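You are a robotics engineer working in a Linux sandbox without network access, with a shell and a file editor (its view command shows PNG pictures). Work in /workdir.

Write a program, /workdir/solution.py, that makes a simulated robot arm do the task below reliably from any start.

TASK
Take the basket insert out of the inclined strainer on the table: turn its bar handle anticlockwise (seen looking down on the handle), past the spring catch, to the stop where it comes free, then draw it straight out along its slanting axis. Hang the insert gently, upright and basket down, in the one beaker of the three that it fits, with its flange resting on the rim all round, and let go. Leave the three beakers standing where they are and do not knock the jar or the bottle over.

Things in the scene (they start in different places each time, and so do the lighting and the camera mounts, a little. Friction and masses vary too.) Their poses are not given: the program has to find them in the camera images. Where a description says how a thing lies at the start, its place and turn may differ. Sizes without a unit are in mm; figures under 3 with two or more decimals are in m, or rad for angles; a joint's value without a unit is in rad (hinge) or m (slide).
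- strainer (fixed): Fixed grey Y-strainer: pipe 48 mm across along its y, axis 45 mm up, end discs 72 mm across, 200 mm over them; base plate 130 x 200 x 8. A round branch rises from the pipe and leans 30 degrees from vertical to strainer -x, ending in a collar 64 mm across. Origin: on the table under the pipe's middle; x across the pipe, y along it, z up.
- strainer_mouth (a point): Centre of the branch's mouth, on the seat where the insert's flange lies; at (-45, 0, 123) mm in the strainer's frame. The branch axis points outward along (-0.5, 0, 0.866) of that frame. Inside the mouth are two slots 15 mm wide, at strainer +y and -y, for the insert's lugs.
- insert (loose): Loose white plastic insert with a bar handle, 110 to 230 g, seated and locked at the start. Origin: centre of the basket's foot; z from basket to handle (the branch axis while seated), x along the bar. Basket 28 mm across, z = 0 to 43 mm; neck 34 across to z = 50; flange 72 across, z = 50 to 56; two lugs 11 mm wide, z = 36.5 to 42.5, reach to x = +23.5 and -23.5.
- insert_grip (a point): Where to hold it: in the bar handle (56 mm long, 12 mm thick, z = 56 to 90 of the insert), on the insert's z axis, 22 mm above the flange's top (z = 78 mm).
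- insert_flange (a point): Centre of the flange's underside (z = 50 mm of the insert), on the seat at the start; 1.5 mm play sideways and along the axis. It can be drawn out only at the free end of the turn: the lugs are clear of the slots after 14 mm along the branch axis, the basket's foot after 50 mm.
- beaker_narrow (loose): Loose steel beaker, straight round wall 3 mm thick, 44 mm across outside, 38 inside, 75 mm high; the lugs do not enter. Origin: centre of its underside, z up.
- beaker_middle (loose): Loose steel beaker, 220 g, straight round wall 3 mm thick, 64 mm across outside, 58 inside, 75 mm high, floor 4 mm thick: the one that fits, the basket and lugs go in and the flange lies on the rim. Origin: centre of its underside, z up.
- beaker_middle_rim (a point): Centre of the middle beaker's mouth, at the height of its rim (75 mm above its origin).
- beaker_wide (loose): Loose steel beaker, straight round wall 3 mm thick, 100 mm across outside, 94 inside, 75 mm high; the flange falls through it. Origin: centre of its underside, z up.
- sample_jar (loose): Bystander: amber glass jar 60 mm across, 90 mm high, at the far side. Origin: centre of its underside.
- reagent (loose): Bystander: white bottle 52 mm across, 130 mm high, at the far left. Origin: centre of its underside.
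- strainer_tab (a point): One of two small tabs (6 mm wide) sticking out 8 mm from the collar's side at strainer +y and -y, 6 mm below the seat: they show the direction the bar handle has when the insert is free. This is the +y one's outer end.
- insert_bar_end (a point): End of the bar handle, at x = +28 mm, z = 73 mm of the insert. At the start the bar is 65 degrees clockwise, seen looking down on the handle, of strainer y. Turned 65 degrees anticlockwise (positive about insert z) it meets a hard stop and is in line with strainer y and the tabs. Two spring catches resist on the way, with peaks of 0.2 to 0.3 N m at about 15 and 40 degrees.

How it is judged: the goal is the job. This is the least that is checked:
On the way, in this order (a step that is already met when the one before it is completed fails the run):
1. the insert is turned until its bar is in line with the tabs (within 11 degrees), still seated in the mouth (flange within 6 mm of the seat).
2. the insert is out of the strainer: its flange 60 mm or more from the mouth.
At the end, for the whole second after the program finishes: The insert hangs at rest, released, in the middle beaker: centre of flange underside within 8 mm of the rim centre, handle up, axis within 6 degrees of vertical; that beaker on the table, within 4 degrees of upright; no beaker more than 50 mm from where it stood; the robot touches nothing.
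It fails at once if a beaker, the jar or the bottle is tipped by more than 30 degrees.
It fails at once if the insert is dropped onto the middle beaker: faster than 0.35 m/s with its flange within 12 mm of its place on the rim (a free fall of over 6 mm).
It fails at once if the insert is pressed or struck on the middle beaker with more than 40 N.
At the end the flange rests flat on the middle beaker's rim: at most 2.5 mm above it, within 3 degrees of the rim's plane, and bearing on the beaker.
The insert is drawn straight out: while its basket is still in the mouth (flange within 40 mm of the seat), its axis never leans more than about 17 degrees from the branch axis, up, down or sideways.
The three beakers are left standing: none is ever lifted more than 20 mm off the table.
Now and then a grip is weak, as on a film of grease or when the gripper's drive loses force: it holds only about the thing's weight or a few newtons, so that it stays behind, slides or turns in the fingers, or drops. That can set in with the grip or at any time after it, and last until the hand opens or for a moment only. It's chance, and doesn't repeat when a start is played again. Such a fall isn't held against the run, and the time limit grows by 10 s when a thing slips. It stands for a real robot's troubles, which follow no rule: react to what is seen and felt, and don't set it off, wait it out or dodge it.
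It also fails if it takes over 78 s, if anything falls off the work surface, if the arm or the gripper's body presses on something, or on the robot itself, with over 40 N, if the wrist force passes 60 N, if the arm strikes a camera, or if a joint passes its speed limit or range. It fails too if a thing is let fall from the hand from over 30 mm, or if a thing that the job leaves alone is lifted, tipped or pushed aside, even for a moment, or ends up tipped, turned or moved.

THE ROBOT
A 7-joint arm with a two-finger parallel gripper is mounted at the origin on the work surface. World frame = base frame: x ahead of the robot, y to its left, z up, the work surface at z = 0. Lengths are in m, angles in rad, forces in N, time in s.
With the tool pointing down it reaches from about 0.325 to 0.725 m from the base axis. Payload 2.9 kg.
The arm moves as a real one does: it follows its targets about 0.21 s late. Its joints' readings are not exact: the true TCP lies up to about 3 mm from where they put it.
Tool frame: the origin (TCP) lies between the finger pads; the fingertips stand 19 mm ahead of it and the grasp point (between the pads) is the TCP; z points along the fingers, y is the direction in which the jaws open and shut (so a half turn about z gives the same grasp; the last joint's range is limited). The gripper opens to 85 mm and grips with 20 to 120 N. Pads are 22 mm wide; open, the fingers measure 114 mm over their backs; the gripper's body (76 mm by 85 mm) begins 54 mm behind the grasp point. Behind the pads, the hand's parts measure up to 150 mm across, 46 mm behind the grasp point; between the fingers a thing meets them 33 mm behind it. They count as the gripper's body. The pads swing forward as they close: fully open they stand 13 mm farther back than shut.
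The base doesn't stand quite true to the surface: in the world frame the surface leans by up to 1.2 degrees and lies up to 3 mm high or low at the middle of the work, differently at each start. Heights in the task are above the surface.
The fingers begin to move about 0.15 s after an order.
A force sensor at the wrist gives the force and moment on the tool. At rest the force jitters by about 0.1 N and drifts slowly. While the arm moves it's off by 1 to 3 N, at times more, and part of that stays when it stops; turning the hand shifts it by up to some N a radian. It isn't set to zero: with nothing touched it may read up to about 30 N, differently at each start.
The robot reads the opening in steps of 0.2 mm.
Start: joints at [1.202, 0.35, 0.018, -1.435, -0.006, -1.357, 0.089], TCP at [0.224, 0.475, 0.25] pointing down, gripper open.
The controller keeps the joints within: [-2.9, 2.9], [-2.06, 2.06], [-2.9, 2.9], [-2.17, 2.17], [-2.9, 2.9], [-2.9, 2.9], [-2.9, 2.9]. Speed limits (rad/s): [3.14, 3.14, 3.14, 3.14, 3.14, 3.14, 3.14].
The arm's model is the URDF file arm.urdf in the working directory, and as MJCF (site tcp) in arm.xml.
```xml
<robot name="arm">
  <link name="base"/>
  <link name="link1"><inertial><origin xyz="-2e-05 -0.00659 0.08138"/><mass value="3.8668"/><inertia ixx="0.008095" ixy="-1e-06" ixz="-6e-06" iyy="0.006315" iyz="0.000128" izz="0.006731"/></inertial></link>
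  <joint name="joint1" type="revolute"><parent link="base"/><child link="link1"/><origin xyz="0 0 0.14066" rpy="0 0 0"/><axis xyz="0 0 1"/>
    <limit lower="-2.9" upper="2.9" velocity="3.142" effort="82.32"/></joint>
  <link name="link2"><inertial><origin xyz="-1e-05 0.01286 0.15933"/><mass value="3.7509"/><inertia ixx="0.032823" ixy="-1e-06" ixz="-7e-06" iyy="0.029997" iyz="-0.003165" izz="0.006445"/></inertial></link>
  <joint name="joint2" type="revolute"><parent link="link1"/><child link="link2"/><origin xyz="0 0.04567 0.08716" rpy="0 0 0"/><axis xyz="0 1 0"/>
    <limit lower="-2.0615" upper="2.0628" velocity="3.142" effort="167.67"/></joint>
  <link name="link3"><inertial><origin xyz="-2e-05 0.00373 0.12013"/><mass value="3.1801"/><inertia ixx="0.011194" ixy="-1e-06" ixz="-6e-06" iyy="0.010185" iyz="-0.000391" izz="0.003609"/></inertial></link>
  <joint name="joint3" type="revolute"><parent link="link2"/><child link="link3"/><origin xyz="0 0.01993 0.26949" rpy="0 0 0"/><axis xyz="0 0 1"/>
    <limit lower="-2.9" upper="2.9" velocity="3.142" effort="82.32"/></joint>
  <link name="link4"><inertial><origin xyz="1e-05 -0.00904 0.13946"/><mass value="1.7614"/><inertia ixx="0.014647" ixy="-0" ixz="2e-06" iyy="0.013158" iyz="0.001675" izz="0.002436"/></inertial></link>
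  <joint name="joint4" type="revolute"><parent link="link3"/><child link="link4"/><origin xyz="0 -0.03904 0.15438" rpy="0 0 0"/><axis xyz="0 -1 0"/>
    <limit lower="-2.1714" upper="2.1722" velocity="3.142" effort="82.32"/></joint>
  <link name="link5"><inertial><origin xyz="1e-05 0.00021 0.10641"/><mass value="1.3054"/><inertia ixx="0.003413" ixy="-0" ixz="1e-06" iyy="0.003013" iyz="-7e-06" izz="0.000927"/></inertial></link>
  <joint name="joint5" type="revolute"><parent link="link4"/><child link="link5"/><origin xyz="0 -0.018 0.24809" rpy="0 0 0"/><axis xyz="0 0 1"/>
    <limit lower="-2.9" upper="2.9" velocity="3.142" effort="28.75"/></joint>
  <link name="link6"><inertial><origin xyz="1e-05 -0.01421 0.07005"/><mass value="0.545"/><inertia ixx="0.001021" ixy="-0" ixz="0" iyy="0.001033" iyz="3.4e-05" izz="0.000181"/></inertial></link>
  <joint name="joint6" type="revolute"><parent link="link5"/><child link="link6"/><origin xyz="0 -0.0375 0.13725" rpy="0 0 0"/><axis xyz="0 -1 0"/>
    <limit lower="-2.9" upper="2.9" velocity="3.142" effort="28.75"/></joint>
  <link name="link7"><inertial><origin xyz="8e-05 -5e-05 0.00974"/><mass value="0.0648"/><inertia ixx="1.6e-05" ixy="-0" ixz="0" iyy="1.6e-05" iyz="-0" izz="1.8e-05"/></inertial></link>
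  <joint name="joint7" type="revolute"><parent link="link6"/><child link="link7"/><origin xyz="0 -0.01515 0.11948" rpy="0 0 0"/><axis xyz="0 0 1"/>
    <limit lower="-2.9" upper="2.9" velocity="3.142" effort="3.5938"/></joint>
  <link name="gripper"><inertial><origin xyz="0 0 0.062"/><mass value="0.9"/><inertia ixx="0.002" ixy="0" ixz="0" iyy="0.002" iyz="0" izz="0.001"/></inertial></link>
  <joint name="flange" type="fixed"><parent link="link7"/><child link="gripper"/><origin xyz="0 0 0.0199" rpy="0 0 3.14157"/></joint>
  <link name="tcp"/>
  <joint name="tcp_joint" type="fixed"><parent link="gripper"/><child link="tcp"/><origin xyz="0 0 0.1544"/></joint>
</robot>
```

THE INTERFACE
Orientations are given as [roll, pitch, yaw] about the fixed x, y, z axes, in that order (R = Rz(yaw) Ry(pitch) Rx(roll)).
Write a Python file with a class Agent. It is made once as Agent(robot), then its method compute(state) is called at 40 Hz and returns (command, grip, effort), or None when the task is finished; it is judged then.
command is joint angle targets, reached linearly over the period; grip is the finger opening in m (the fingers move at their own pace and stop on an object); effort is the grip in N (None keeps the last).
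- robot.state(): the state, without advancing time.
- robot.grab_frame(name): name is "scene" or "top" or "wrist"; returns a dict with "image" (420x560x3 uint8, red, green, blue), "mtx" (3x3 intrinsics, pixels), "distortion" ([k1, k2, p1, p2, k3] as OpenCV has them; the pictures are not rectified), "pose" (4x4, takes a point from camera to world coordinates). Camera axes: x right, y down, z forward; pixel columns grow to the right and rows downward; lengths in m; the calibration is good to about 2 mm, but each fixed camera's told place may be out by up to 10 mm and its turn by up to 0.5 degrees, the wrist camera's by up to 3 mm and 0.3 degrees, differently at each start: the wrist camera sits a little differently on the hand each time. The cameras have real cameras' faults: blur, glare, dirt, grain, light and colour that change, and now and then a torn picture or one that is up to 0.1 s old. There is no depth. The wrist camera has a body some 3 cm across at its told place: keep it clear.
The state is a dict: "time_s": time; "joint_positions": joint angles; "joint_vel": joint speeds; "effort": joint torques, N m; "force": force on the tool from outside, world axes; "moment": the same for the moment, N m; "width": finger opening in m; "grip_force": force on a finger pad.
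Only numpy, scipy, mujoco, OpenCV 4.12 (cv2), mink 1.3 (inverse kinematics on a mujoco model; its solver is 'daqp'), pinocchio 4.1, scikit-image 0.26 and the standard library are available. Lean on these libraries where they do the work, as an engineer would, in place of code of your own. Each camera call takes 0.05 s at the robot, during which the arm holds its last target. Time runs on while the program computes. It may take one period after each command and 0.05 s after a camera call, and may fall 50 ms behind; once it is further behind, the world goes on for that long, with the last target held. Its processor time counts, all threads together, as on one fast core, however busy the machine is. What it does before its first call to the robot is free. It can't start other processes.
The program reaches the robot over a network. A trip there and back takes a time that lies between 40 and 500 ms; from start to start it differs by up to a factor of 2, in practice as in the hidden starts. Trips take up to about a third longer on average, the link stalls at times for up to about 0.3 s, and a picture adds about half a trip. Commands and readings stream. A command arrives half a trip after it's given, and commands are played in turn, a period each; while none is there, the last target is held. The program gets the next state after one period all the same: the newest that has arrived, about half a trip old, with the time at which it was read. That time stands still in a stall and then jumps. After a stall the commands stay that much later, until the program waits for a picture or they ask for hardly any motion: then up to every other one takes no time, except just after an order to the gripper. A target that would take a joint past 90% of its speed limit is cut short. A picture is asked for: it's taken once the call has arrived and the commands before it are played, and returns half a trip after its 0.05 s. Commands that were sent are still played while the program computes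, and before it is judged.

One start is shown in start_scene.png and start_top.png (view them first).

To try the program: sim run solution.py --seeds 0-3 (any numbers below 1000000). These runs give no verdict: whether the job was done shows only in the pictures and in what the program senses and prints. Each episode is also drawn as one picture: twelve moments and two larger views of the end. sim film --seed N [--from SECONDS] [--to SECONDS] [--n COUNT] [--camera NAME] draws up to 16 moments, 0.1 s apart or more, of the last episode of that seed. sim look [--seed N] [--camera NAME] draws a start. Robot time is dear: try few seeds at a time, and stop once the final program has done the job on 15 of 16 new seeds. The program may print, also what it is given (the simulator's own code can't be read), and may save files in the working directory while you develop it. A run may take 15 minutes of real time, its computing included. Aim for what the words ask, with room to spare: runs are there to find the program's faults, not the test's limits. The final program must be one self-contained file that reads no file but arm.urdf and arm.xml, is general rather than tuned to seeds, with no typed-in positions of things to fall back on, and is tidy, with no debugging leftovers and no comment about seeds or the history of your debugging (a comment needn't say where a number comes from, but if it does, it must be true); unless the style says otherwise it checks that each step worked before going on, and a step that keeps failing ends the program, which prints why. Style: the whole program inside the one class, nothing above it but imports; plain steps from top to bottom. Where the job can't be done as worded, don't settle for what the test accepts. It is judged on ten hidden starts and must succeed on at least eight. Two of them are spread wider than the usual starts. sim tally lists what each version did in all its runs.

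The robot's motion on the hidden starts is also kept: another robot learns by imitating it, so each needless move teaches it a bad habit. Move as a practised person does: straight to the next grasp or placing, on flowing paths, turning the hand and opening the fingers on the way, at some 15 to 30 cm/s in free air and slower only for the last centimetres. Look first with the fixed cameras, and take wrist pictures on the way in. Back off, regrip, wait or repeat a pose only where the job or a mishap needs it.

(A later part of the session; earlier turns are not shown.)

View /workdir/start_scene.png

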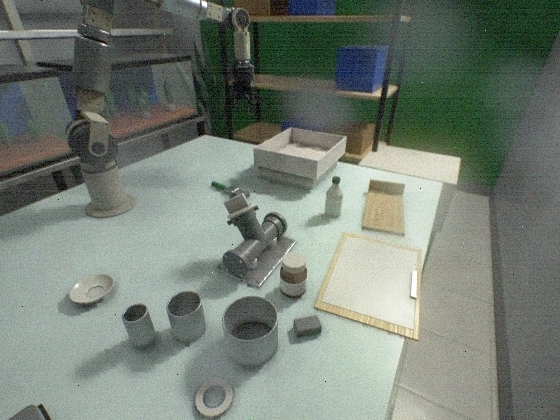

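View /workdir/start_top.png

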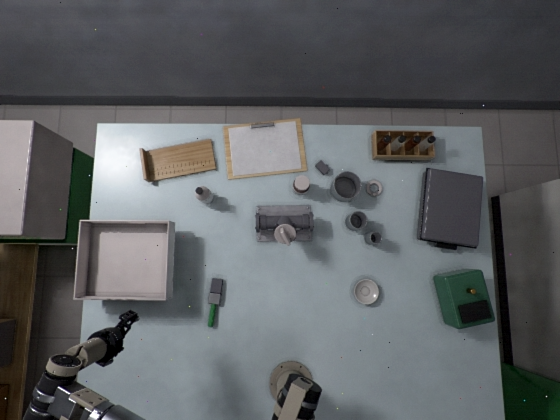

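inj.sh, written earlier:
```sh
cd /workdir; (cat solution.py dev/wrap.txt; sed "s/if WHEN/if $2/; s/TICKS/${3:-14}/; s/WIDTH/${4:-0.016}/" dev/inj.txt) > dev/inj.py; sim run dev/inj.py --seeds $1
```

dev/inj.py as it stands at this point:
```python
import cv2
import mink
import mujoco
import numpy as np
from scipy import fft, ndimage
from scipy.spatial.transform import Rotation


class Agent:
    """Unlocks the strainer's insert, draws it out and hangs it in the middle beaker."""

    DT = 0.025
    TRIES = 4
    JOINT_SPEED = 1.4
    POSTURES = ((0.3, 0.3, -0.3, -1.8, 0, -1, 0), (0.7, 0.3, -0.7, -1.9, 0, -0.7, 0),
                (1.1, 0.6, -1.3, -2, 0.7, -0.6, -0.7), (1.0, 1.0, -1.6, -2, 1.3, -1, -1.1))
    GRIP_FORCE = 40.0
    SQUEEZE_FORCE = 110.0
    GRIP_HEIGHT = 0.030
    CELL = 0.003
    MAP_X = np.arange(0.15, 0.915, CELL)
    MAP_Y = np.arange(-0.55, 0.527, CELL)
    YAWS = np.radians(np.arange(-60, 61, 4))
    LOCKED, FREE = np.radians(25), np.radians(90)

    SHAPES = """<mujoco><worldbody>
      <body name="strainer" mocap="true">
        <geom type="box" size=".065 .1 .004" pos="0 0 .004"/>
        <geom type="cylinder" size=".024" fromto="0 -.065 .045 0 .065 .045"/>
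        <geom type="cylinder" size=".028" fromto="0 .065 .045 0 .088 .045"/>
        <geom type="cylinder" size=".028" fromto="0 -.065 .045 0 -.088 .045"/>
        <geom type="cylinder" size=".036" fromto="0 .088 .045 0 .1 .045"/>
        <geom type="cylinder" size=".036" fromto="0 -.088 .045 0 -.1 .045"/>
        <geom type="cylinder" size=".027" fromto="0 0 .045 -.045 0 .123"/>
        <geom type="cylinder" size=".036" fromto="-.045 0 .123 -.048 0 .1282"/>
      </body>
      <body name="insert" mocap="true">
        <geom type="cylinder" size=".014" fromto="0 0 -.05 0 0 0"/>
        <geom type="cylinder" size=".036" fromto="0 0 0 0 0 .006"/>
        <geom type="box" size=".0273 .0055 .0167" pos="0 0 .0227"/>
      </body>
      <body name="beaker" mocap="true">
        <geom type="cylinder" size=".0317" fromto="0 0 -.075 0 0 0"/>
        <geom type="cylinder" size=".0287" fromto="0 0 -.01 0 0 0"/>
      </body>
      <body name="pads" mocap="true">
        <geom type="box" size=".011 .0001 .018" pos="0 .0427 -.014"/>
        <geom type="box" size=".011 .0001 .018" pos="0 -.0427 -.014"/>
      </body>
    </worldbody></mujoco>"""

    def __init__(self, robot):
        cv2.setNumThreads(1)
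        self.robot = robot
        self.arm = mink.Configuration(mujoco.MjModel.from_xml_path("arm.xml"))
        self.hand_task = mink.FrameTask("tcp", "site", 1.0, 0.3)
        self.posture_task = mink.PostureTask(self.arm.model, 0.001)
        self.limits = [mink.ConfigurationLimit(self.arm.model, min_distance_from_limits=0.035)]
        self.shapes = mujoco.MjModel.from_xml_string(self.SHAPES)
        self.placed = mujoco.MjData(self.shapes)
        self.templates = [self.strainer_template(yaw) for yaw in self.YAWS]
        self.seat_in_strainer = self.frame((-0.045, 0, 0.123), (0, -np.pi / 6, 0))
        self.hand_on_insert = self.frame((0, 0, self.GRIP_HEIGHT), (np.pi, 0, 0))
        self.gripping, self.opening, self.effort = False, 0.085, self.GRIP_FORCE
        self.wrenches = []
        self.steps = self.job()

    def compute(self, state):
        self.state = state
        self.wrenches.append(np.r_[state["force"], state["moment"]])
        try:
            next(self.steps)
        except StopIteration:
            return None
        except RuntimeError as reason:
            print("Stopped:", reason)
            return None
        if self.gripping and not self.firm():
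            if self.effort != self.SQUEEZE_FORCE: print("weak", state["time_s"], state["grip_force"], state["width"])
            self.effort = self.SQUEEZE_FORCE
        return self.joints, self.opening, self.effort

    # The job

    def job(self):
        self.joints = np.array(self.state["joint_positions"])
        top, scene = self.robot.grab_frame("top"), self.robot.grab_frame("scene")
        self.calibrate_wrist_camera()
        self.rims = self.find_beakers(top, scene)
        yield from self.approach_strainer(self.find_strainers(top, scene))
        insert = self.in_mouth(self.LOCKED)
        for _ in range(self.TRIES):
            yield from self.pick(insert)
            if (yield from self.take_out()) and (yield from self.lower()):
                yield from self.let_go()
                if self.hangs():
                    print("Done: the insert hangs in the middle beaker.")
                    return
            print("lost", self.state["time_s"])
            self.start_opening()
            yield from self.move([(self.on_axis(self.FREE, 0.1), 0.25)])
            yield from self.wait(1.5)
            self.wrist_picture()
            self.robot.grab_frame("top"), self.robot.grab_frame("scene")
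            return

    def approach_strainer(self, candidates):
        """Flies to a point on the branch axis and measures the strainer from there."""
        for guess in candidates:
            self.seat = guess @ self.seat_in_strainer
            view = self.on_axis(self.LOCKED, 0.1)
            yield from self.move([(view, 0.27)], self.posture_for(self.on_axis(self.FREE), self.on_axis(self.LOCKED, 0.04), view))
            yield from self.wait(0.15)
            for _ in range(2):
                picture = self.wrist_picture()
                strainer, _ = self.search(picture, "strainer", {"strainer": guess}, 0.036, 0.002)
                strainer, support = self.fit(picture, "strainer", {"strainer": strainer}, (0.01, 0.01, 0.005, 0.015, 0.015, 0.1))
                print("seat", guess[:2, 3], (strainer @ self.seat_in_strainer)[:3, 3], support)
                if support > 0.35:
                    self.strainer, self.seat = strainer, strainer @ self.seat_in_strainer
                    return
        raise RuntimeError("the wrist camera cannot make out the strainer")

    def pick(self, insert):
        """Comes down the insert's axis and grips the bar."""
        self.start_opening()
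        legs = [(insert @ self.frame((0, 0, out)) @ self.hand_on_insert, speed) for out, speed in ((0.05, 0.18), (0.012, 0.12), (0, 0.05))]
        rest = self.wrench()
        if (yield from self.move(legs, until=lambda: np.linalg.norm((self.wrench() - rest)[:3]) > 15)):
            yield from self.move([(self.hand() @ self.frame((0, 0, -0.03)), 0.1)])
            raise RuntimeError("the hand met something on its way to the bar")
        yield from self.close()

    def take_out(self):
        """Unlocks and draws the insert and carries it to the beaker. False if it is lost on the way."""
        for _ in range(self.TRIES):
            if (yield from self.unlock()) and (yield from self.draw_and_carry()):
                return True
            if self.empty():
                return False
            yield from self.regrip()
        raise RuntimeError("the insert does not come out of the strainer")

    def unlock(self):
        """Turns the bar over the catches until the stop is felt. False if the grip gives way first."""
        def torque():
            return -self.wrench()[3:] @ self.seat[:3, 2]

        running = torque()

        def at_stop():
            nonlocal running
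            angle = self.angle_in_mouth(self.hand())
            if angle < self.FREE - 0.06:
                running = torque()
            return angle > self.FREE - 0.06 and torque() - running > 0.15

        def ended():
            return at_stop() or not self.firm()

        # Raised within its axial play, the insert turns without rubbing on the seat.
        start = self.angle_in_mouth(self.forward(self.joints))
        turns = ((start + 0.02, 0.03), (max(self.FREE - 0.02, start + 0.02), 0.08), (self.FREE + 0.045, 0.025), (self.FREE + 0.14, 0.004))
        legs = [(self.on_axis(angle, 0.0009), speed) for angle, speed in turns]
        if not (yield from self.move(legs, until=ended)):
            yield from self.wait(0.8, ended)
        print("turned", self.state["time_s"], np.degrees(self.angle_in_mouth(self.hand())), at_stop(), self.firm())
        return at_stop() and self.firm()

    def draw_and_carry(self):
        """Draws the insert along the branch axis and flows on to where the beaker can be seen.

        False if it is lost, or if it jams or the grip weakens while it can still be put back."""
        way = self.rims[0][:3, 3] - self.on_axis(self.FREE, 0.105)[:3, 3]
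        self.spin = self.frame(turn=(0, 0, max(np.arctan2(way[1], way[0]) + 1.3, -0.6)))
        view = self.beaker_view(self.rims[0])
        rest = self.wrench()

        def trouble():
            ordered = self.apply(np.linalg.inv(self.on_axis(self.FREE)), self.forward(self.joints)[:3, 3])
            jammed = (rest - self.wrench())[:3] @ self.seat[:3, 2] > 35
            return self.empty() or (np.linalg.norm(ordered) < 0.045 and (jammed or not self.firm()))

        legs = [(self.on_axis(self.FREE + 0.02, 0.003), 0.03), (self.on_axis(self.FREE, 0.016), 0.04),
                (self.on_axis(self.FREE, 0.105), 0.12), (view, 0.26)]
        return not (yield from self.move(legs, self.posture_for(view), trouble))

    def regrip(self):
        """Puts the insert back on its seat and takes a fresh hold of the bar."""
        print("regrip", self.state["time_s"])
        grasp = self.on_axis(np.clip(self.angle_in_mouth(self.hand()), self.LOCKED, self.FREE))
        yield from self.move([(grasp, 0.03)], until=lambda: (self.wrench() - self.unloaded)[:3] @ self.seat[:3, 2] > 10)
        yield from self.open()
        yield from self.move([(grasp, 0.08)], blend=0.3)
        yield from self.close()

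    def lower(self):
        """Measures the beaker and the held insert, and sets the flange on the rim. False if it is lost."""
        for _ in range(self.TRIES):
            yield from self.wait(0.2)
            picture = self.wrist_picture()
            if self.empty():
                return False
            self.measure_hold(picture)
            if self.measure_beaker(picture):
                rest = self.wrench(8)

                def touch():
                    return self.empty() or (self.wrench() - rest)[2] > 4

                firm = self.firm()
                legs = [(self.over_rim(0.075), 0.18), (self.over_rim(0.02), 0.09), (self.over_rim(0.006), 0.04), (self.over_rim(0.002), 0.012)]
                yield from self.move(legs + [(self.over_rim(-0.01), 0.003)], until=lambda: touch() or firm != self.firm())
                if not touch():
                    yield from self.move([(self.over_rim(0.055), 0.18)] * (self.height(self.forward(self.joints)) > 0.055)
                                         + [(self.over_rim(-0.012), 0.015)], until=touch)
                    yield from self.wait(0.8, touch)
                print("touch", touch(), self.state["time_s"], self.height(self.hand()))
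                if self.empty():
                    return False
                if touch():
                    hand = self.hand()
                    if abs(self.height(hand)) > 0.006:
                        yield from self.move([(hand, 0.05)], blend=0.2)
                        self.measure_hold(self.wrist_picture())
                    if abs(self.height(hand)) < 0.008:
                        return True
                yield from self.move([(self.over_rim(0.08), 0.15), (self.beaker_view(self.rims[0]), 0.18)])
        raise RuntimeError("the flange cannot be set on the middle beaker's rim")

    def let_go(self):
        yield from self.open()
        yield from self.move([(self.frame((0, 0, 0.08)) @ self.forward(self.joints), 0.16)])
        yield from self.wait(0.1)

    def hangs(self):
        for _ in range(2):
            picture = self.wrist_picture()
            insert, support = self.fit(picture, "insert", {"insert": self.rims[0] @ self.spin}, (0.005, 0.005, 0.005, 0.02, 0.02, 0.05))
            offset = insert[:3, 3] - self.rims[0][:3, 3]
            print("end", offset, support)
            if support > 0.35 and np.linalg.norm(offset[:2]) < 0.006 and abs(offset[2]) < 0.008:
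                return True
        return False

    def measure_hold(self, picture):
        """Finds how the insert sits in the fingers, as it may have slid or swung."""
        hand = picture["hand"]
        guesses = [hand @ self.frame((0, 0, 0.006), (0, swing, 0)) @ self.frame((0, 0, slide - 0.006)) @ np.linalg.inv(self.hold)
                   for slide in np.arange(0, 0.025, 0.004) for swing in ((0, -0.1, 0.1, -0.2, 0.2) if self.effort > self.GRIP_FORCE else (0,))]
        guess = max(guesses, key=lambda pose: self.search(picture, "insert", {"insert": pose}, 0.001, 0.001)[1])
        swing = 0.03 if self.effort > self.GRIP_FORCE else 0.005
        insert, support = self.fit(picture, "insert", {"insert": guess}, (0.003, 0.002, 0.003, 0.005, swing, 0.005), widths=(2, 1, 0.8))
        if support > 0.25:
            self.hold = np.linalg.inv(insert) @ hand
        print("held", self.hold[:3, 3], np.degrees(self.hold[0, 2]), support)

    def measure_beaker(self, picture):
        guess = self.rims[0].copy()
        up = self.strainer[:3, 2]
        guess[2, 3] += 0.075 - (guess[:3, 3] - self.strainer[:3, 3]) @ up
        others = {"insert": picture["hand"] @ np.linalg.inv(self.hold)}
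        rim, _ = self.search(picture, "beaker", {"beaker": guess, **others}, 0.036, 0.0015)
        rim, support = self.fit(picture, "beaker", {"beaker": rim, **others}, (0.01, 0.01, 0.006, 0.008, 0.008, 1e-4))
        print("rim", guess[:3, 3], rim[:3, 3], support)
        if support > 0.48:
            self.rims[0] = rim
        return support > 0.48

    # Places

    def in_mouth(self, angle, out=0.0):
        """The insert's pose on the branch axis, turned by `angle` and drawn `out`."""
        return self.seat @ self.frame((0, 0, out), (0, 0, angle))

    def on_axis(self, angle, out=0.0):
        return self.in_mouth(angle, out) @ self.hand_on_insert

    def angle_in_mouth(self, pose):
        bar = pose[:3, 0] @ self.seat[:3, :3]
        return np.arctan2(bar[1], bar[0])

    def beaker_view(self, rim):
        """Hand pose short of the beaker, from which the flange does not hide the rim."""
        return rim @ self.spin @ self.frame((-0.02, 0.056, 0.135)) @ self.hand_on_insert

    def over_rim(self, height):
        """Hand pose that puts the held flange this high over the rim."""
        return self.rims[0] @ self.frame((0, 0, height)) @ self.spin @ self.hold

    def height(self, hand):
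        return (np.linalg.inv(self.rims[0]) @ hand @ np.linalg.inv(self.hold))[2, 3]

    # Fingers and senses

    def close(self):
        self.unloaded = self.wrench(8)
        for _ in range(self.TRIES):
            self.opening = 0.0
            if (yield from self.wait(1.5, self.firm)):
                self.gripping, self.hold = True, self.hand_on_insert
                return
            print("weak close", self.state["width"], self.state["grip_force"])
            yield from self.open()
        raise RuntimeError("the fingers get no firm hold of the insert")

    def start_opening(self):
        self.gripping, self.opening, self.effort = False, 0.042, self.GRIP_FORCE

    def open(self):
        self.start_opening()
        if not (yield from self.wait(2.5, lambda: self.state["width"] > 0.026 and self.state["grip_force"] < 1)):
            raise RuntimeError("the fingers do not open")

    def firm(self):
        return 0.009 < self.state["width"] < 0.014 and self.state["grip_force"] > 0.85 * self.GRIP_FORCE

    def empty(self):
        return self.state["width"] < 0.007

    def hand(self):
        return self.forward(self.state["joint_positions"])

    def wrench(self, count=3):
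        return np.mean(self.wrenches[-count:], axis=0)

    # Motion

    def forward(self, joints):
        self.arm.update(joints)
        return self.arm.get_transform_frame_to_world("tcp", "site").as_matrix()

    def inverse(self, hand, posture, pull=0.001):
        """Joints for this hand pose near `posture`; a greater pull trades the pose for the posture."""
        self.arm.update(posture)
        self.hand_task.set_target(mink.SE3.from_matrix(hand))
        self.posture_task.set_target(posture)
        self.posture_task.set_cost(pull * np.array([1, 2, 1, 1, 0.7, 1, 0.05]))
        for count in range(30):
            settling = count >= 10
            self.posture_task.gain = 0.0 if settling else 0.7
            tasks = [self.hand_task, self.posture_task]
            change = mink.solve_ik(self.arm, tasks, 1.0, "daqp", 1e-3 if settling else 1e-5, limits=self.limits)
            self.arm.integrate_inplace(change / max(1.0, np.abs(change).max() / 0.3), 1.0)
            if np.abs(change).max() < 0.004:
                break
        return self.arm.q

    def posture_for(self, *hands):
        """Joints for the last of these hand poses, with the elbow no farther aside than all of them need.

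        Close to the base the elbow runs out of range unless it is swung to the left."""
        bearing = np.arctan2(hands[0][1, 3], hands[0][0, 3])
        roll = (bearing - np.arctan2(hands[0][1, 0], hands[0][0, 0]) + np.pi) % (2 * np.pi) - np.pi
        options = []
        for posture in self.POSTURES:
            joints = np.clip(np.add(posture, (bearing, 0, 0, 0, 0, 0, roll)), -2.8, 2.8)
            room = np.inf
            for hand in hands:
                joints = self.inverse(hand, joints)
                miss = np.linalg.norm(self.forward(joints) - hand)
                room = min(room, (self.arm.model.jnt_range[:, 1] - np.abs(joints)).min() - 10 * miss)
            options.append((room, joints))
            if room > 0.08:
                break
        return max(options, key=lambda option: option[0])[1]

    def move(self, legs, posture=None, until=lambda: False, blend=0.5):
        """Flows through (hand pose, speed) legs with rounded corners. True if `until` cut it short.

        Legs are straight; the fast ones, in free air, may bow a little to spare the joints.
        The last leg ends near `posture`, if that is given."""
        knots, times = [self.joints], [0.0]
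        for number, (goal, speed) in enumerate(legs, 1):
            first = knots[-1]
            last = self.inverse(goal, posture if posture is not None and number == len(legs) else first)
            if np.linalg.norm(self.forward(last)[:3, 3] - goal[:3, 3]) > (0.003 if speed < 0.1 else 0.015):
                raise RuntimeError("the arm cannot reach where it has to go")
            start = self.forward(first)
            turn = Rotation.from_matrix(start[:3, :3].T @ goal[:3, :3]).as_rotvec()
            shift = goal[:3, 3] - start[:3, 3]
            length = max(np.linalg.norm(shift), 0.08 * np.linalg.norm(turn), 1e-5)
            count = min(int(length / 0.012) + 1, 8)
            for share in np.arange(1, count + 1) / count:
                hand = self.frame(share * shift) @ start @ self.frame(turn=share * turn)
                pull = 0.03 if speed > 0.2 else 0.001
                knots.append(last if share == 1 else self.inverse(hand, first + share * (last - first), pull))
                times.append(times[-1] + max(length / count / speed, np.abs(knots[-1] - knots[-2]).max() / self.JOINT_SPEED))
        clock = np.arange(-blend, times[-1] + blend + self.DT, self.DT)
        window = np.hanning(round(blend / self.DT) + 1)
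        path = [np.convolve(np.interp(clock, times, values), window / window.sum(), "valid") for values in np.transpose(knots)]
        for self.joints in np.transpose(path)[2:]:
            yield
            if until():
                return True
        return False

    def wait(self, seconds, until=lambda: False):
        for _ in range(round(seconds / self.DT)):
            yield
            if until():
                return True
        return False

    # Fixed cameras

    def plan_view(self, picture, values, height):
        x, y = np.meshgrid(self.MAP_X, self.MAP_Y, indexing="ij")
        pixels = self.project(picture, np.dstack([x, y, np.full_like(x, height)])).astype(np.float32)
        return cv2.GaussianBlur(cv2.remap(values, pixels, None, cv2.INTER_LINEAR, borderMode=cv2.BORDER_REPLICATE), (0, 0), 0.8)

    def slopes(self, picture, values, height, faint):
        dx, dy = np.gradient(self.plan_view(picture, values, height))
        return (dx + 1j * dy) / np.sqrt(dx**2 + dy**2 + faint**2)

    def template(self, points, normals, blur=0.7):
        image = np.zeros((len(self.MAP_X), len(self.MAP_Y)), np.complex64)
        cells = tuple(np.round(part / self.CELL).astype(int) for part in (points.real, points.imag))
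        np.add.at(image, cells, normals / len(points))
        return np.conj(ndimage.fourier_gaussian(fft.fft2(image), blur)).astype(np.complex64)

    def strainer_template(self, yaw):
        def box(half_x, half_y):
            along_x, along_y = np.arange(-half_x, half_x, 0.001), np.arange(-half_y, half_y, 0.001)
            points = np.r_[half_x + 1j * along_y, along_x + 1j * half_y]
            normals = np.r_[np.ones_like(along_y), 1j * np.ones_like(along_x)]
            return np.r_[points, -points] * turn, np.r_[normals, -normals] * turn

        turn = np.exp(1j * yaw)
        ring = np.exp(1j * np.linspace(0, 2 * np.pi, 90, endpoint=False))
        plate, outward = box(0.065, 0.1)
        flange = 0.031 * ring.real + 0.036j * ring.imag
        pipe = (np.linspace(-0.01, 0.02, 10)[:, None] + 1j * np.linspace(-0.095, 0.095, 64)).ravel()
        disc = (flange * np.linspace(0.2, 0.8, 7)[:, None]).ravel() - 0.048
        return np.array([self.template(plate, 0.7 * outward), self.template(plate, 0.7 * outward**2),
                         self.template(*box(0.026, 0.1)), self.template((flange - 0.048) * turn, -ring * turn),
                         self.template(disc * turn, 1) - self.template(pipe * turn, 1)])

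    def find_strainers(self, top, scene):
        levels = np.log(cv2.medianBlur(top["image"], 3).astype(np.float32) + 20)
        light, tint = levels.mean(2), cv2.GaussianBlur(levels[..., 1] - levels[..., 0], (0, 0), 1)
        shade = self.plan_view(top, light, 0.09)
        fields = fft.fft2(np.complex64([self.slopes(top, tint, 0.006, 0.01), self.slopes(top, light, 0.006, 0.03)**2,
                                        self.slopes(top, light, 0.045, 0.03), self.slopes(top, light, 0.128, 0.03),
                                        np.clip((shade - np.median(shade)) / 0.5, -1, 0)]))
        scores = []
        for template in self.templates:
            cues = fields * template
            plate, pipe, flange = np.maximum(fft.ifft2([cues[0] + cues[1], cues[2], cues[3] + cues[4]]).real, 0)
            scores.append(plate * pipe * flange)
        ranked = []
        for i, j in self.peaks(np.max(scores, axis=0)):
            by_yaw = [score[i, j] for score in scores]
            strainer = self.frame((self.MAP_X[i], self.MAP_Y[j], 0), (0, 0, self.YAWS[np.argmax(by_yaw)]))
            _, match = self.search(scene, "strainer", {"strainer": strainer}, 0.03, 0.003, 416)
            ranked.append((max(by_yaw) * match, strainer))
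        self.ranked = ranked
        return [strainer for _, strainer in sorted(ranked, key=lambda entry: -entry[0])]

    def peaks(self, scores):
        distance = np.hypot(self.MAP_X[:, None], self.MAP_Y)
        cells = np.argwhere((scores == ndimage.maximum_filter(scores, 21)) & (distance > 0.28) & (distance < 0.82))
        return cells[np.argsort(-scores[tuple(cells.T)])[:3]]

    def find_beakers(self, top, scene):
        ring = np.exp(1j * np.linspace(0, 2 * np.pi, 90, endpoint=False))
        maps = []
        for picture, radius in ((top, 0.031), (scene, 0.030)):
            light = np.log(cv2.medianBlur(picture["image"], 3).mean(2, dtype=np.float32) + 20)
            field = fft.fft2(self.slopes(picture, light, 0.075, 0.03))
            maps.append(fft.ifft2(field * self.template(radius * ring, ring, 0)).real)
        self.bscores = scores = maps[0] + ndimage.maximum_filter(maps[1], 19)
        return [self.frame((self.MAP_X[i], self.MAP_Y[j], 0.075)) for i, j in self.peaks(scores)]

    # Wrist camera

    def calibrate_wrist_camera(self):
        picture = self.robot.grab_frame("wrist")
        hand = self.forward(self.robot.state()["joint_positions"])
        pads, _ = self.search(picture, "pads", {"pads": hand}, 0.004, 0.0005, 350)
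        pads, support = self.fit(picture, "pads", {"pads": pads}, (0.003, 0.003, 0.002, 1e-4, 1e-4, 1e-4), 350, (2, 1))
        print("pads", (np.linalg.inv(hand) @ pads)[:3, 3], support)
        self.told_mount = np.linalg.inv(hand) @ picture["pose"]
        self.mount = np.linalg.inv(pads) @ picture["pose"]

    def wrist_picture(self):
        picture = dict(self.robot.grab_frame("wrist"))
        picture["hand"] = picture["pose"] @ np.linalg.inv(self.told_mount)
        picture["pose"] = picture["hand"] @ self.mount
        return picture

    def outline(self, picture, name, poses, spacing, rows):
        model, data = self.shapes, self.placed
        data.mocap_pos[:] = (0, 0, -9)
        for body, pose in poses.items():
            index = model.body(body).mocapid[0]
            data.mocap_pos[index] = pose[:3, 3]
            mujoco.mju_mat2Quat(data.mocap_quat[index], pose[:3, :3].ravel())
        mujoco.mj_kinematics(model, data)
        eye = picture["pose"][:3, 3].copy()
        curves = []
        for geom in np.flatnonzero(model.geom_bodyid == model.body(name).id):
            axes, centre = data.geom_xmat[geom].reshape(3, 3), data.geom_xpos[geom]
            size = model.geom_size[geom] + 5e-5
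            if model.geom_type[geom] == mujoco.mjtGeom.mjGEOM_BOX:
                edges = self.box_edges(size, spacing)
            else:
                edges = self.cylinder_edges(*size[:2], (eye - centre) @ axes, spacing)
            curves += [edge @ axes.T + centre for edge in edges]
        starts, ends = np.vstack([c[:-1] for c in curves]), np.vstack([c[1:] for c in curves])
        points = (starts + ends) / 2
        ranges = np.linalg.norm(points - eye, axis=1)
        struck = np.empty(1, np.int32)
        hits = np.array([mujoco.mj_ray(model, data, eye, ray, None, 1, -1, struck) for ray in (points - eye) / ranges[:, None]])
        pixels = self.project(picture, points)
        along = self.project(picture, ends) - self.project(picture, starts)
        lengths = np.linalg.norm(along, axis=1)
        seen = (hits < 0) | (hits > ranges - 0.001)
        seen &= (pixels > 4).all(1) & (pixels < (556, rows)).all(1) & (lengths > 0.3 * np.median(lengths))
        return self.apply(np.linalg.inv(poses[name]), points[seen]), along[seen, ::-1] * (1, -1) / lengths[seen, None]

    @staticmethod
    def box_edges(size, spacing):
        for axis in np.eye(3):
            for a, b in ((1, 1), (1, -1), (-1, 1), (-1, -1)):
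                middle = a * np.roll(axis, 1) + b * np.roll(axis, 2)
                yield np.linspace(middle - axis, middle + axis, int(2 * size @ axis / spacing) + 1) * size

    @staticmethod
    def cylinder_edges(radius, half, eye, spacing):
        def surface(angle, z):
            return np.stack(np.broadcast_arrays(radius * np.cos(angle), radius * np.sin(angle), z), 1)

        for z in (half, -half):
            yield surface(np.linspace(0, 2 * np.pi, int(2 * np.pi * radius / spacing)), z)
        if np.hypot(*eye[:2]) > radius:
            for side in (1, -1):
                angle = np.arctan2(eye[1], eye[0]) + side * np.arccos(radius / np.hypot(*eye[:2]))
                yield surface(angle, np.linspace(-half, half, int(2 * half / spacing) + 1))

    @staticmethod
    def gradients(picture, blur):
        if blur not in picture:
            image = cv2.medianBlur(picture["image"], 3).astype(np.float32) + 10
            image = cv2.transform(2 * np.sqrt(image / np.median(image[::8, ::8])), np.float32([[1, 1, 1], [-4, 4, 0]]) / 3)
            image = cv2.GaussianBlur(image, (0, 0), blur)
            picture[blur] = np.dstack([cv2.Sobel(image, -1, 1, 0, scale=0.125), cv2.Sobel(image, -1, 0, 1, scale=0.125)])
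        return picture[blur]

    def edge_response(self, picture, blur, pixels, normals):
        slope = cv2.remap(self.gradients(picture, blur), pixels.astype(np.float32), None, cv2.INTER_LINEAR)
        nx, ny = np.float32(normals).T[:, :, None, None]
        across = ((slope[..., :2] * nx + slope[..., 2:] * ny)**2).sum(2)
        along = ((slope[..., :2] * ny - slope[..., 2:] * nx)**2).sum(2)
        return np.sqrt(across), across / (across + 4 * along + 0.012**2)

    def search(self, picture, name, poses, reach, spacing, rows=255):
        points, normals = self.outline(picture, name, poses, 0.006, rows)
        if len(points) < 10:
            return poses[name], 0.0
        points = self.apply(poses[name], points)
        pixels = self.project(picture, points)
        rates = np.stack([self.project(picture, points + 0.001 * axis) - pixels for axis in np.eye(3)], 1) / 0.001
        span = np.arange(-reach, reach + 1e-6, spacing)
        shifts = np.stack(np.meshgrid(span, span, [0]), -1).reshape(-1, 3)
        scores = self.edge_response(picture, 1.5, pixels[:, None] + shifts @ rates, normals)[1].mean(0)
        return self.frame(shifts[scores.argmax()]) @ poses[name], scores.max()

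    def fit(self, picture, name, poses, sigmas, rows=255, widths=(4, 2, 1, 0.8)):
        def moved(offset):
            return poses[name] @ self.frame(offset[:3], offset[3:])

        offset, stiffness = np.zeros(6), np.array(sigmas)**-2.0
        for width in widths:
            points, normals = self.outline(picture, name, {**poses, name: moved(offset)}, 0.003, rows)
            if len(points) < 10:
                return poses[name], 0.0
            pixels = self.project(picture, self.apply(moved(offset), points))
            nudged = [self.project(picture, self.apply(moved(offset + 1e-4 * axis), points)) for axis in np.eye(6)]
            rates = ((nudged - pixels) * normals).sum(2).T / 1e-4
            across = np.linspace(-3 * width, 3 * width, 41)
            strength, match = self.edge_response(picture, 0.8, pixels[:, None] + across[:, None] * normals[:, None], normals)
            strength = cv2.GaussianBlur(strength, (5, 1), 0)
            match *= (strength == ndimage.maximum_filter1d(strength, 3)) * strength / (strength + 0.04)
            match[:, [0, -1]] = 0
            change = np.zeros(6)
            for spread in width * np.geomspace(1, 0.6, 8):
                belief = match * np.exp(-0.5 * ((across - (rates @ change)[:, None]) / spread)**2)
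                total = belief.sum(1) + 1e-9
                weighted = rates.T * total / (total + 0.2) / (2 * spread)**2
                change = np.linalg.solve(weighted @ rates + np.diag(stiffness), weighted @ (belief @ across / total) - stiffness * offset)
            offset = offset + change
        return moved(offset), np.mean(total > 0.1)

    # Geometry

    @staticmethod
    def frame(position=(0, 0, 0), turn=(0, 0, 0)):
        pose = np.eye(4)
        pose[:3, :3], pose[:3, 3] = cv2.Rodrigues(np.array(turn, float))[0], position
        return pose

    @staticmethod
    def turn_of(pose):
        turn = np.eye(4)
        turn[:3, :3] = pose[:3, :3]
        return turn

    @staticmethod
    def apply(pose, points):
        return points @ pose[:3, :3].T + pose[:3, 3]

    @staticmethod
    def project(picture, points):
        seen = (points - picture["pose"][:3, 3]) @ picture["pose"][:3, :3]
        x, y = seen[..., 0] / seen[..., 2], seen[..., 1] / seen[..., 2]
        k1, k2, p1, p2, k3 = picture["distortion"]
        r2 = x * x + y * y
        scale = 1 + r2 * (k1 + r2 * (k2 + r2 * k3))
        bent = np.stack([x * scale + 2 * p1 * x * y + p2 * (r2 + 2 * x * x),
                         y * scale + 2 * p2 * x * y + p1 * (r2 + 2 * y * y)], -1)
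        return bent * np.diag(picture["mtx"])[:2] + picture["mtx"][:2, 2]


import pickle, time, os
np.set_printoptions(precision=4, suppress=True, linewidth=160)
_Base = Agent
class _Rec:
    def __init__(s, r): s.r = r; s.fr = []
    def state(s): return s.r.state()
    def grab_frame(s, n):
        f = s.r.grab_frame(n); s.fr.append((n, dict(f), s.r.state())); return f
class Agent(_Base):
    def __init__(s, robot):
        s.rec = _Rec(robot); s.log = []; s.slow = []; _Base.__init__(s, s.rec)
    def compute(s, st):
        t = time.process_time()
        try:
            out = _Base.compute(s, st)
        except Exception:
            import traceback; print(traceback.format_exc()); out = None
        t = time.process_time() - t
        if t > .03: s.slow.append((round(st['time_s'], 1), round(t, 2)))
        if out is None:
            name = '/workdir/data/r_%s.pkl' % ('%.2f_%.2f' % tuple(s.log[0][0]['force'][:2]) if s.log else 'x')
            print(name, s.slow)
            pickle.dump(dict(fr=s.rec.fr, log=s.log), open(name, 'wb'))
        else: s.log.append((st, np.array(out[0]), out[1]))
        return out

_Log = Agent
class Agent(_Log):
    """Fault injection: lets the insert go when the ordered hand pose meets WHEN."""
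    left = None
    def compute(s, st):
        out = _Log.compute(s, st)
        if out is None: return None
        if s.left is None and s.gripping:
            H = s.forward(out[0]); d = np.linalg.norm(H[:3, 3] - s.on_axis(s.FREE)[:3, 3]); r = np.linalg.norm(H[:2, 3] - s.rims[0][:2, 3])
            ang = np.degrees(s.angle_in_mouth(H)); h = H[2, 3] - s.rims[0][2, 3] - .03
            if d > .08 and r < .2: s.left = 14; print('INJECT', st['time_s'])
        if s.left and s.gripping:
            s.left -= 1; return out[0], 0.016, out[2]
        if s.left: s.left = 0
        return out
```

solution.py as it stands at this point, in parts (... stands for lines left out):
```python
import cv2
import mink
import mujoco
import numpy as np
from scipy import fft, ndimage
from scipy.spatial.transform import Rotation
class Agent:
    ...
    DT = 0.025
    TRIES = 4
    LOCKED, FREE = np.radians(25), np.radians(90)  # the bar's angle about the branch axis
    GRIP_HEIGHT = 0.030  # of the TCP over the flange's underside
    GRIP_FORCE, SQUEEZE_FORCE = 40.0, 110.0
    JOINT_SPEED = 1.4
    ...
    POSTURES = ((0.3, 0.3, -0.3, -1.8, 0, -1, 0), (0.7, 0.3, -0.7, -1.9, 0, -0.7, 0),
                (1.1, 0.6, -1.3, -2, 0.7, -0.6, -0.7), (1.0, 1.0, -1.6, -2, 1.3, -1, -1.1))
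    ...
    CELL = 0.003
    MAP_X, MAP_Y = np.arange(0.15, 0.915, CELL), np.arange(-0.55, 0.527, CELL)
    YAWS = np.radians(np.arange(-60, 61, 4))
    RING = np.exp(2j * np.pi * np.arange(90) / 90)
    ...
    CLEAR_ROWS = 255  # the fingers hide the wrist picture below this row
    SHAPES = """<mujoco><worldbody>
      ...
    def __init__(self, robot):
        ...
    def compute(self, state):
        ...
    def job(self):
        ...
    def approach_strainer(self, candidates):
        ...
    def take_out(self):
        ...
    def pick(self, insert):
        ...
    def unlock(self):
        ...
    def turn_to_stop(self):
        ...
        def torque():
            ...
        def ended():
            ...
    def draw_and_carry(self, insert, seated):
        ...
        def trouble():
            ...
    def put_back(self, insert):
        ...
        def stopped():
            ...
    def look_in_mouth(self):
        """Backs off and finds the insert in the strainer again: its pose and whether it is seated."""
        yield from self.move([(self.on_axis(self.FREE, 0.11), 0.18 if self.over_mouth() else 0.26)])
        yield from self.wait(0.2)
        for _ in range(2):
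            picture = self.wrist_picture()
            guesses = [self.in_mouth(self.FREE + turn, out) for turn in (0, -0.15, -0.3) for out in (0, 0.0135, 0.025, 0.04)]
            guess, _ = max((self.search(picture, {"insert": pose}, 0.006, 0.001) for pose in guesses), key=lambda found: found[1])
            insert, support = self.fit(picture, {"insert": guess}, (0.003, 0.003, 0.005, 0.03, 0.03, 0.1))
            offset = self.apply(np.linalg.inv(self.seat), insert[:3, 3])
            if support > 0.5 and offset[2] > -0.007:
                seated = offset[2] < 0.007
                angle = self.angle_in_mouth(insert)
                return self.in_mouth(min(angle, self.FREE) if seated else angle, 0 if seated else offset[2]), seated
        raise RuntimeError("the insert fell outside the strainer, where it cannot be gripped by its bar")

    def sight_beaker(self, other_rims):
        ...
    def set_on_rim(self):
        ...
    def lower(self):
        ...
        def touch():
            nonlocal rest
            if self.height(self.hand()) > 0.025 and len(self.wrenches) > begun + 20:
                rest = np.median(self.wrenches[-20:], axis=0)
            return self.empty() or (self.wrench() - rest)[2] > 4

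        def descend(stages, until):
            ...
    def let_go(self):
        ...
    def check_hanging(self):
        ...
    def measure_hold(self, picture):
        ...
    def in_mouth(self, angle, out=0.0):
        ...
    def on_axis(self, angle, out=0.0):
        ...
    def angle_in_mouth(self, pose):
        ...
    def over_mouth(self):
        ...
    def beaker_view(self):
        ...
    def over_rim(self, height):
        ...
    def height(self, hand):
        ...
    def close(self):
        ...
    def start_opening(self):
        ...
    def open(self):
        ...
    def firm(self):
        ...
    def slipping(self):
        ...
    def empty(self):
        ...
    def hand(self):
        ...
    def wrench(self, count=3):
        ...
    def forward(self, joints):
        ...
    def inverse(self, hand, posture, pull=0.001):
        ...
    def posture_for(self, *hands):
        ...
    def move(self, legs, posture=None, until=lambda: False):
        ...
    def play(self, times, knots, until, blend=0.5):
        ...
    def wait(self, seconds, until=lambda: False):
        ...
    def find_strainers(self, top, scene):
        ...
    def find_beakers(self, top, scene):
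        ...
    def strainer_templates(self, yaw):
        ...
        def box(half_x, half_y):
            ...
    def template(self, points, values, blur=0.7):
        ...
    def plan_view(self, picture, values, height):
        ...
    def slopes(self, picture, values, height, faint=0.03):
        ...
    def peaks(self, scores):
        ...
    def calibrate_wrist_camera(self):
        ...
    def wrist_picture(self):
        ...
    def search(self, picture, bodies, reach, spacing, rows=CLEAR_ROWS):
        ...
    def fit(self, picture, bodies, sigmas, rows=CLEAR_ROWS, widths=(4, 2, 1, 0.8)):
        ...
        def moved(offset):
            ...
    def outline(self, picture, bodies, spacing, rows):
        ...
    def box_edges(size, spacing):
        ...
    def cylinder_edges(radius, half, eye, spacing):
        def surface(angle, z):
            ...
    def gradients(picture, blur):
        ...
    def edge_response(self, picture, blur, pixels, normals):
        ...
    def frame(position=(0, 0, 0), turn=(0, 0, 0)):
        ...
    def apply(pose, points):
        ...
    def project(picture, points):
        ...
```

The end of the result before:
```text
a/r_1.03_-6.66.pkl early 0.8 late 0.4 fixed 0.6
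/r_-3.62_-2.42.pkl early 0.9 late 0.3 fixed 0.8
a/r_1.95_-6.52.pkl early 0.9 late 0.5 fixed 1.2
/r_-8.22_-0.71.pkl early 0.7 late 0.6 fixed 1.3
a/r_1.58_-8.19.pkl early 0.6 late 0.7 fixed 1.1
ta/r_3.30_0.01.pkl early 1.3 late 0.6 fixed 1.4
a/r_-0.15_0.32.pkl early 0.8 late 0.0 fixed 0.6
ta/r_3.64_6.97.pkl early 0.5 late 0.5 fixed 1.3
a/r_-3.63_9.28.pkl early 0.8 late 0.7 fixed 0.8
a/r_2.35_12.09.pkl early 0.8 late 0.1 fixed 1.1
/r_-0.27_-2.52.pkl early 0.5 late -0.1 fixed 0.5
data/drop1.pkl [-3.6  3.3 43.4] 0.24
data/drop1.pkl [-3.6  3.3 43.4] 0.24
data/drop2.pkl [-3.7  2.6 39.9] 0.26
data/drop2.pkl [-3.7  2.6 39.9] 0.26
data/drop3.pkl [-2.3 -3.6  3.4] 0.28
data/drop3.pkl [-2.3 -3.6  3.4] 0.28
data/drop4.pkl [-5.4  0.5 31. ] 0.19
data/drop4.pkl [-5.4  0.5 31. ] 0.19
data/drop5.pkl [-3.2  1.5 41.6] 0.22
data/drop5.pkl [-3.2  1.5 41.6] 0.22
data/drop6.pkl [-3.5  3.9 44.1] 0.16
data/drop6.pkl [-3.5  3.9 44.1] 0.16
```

```bash
cd /workdir; sed -i 's/(self.wrench() - rest)\[2\] > 4/(self.wrench() - rest)[2] > 3.5/; s/if support > 0.5 and offset\[2\] > -0.007/if support > 0.42 and offset[2] > -0.007/' solution.py
python - <<'E'
s=open('/workdir/dev/inj.txt').read()
s=s.replace("        out = _Log.compute(s, st)","        if s.left and WIDTH == 0: st = dict(st, grip_force=min(st['grip_force'], 30))\n        out = _Log.compute(s, st)")
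open('/workdir/dev/inj.txt','w').write(s)
E
f(){ echo "=== $2"; bash dev/inj.sh "$@" | grep -vE "pads|drawn|1 run|printed"; }
f 17 "ang > 45"; f 18 "d > .012" 20; f 19 "d > .045" 14; f 20 "d > .02" 20 0; f 21 "r < .005 and h < .03"; f 22 "d > .15" 20 0
```

```text
=== ang > 45
seed 17: ran (22.68 s, 0.4 s of it while the program computed)
  peaks (forces smoothed over 0.04 s; joint_speed as a share of its limit): {'wrist_N': 12.4, 'joint_speed': 0.89}
    3.2 strainer [478.8 259.6   3.3] [-0.6 -0.2] 0.61
    INJECT 6.4417
    The grip weakened at 7.0 s: squeezing harder.
    7.1 turned False 47.3
    10.0 turned True 91.9
    13.5 insert [ 0.  -0.6 -2.2] [-0.1 -0. ] 0.48
    13.5 beaker [ 520.8 -195.2   73.3] [-0.2 -0.3] 0.78
    19.0 touch True -4.3
    20.7 insert [ 0.6  0.2 -3.5] [-0.4  0.9] 0.56
    Done: the insert hangs in the middle beaker.
    /workdir/data/r_9.12_1.25.pkl [(0.0, 0.64), (3.2, 0.13), (13.5, 0.07), (20.7, 0.04)]
=== d > .012
seed 18: ran (28.77 s, 0.5 s of it while the program computed)
  peaks (forces smoothed over 0.04 s; joint_speed as a share of its limit): {'wrist_N': 10.48, 'joint_speed': 0.69}
    3.2 strainer [516.6 211.1  -1.1] [-1.   0.4] 0.6
    The grip weakened at 6.0 s: squeezing harder.
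    6.0 turned False 25.3
    The grip weakened at 8.0 s: squeezing harder.
    8.0 turned False 28.8
    11.8 turned True 93.2
    INJECT 12.3833
    The grip weakened at 12.8 s: squeezing harder.
    13.2 insert [ -3.6  -1.9 -24.6] [7.3 0.2] 0.42
    15.4 insert [ 0.3 -4.9 -2.9] [0.5 0. ] 0.69
    18.8 turned True 91.3
    22.1 insert [-1.6  0.3  3.4] [-0.1 -0.1] 0.49
    22.1 beaker [ 502.  -221.7   74.9] [-0.3  0.1] 0.85
    25.3 touch True 1.7
    26.9 insert [-1.   0.5 -5.4] [ 0.4 -0.2] 0.66
    Done: the insert hangs in the middle beaker.
    /workdir/data/r_-3.89_-6.50.pkl [(0.0, 0.64), (3.2, 0.17), (13.2, 0.16), (15.4, 0.1), (22.1, 0.1), (26.9, 0.05)]
=== d > .045
seed 19: stopped at 13.04 s: the force at the wrist passed 60 N (13.04 s, 0.48 s of it while the program computed)
  peaks (forces smoothed over 0.04 s; joint_speed as a share of its limit): {'wrist_N': 61.89, 'joint_speed': 0.45}
    2.8 strainer [447.8 270.7  -1.8] [-1.2  0. ] 0.6
    7.6 turned True 92.5
    INJECT 8.525
    The grip weakened at 9.0 s: squeezing harder.
    11.1 insert [-9.7 -0.8 23.6] [5.7 2. ] 0.74
=== d > .02
seed 20: ran (27.92 s, 0.57 s of it while the program computed)
  peaks (forces smoothed over 0.04 s; joint_speed as a share of its limit): {'wrist_N': 56.23, 'joint_speed': 0.45}
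    3.7 strainer [611.1 195.3  -6.6] [-0.8  1.2] 0.6
    8.9 turned True 92.4
    INJECT 9.6333
    The grip weakened at 9.7 s: squeezing harder.
    10.1 insert [ 1.1  0.9 -3.8] [-1.  -0.1] 0.48
    13.7 insert [ 0.7 -2.7 -1.3] [1.7 2.3] 0.83
    17.2 turned True 91.6
    20.7 insert [-1.6  0.7  4.9] [-0.  -0.1] 0.51
    20.7 beaker [ 435.6 -288.5   76.5] [-0.   0.2] 0.79
    24.1 touch True 2.2
    25.9 insert [-3.  -5.2 -2.6] [-0.2  0.8] 0.62
    Done: the insert hangs in the middle beaker.
    /workdir/data/r_7.76_-1.67.pkl [(0.0, 0.61), (3.7, 0.15), (10.1, 0.18), (13.7, 0.08), (20.7, 0.1), (25.9, 0.05)]
=== r < .005 and h < .03
seed 21: ran (18.48 s, 0.52 s of it while the program computed)
  peaks (forces smoothed over 0.04 s; joint_speed as a share of its limit): {'wrist_N': 26.06, 'joint_speed': 0.56}
    3.9 strainer [608.2  55.6  -4. ] [0.6 1. ] 0.55
    8.5 turned True 92.4
    11.8 insert [1.6 0.9 2.6] [-0.1  0.1] 0.42
    11.8 beaker [ 488.  -177.6   80. ] [0.9 0.7] 0.79
    INJECT 13.4333
    The grip weakened at 13.8 s: squeezing harder.
    14.2 touch True 14.3
    14.8 insert [  2.2   0.7 -14.9] [-5.5 -0.1] 0.61
    16.7 insert [ 0.7 -1.5 -2.7] [-0.5  0.6] 0.58
    Done: the insert hangs in the middle beaker.
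    /workdir/data/r_-4.51_4.25.pkl [(0.0, 0.66), (3.9, 0.17), (11.8, 0.13), (14.8, 0.09), (16.7, 0.06)]
=== d > .15
seed 22: ran (23.88 s, 0.65 s of it while the program computed)
  peaks (forces smoothed over 0.04 s; joint_speed as a share of its limit): {'wrist_N': 28.62, 'joint_speed': 0.45}
    4.1 strainer [526.8  57.5  -1.9] [-0.2  0.7] 0.56
    9.2 turned True 92.5
    INJECT 12.4167
    The grip weakened at 12.4 s: squeezing harder.
    12.9 insert [ 0.1 -0.1 -3.2] [-0.4 -0. ] 0.56
    12.9 beaker [ 440.4 -128.6   76.9] [0.5 0.5] 0.82
    19.3 touch True -5.3
    19.9 insert [ 0.5 -0.1 -1.3] [ 0.1 -0. ] 0.62
    22.0 insert [ 2.8 -0.7 -1.2] [0.7 0.3] 0.58
    Done: the insert hangs in the middle beaker.
    /workdir/data/r_-3.00_-7.58.pkl [(0.0, 0.54), (4.1, 0.17), (12.9, 0.24), (19.9, 0.1), (22.0, 0.04)]
```

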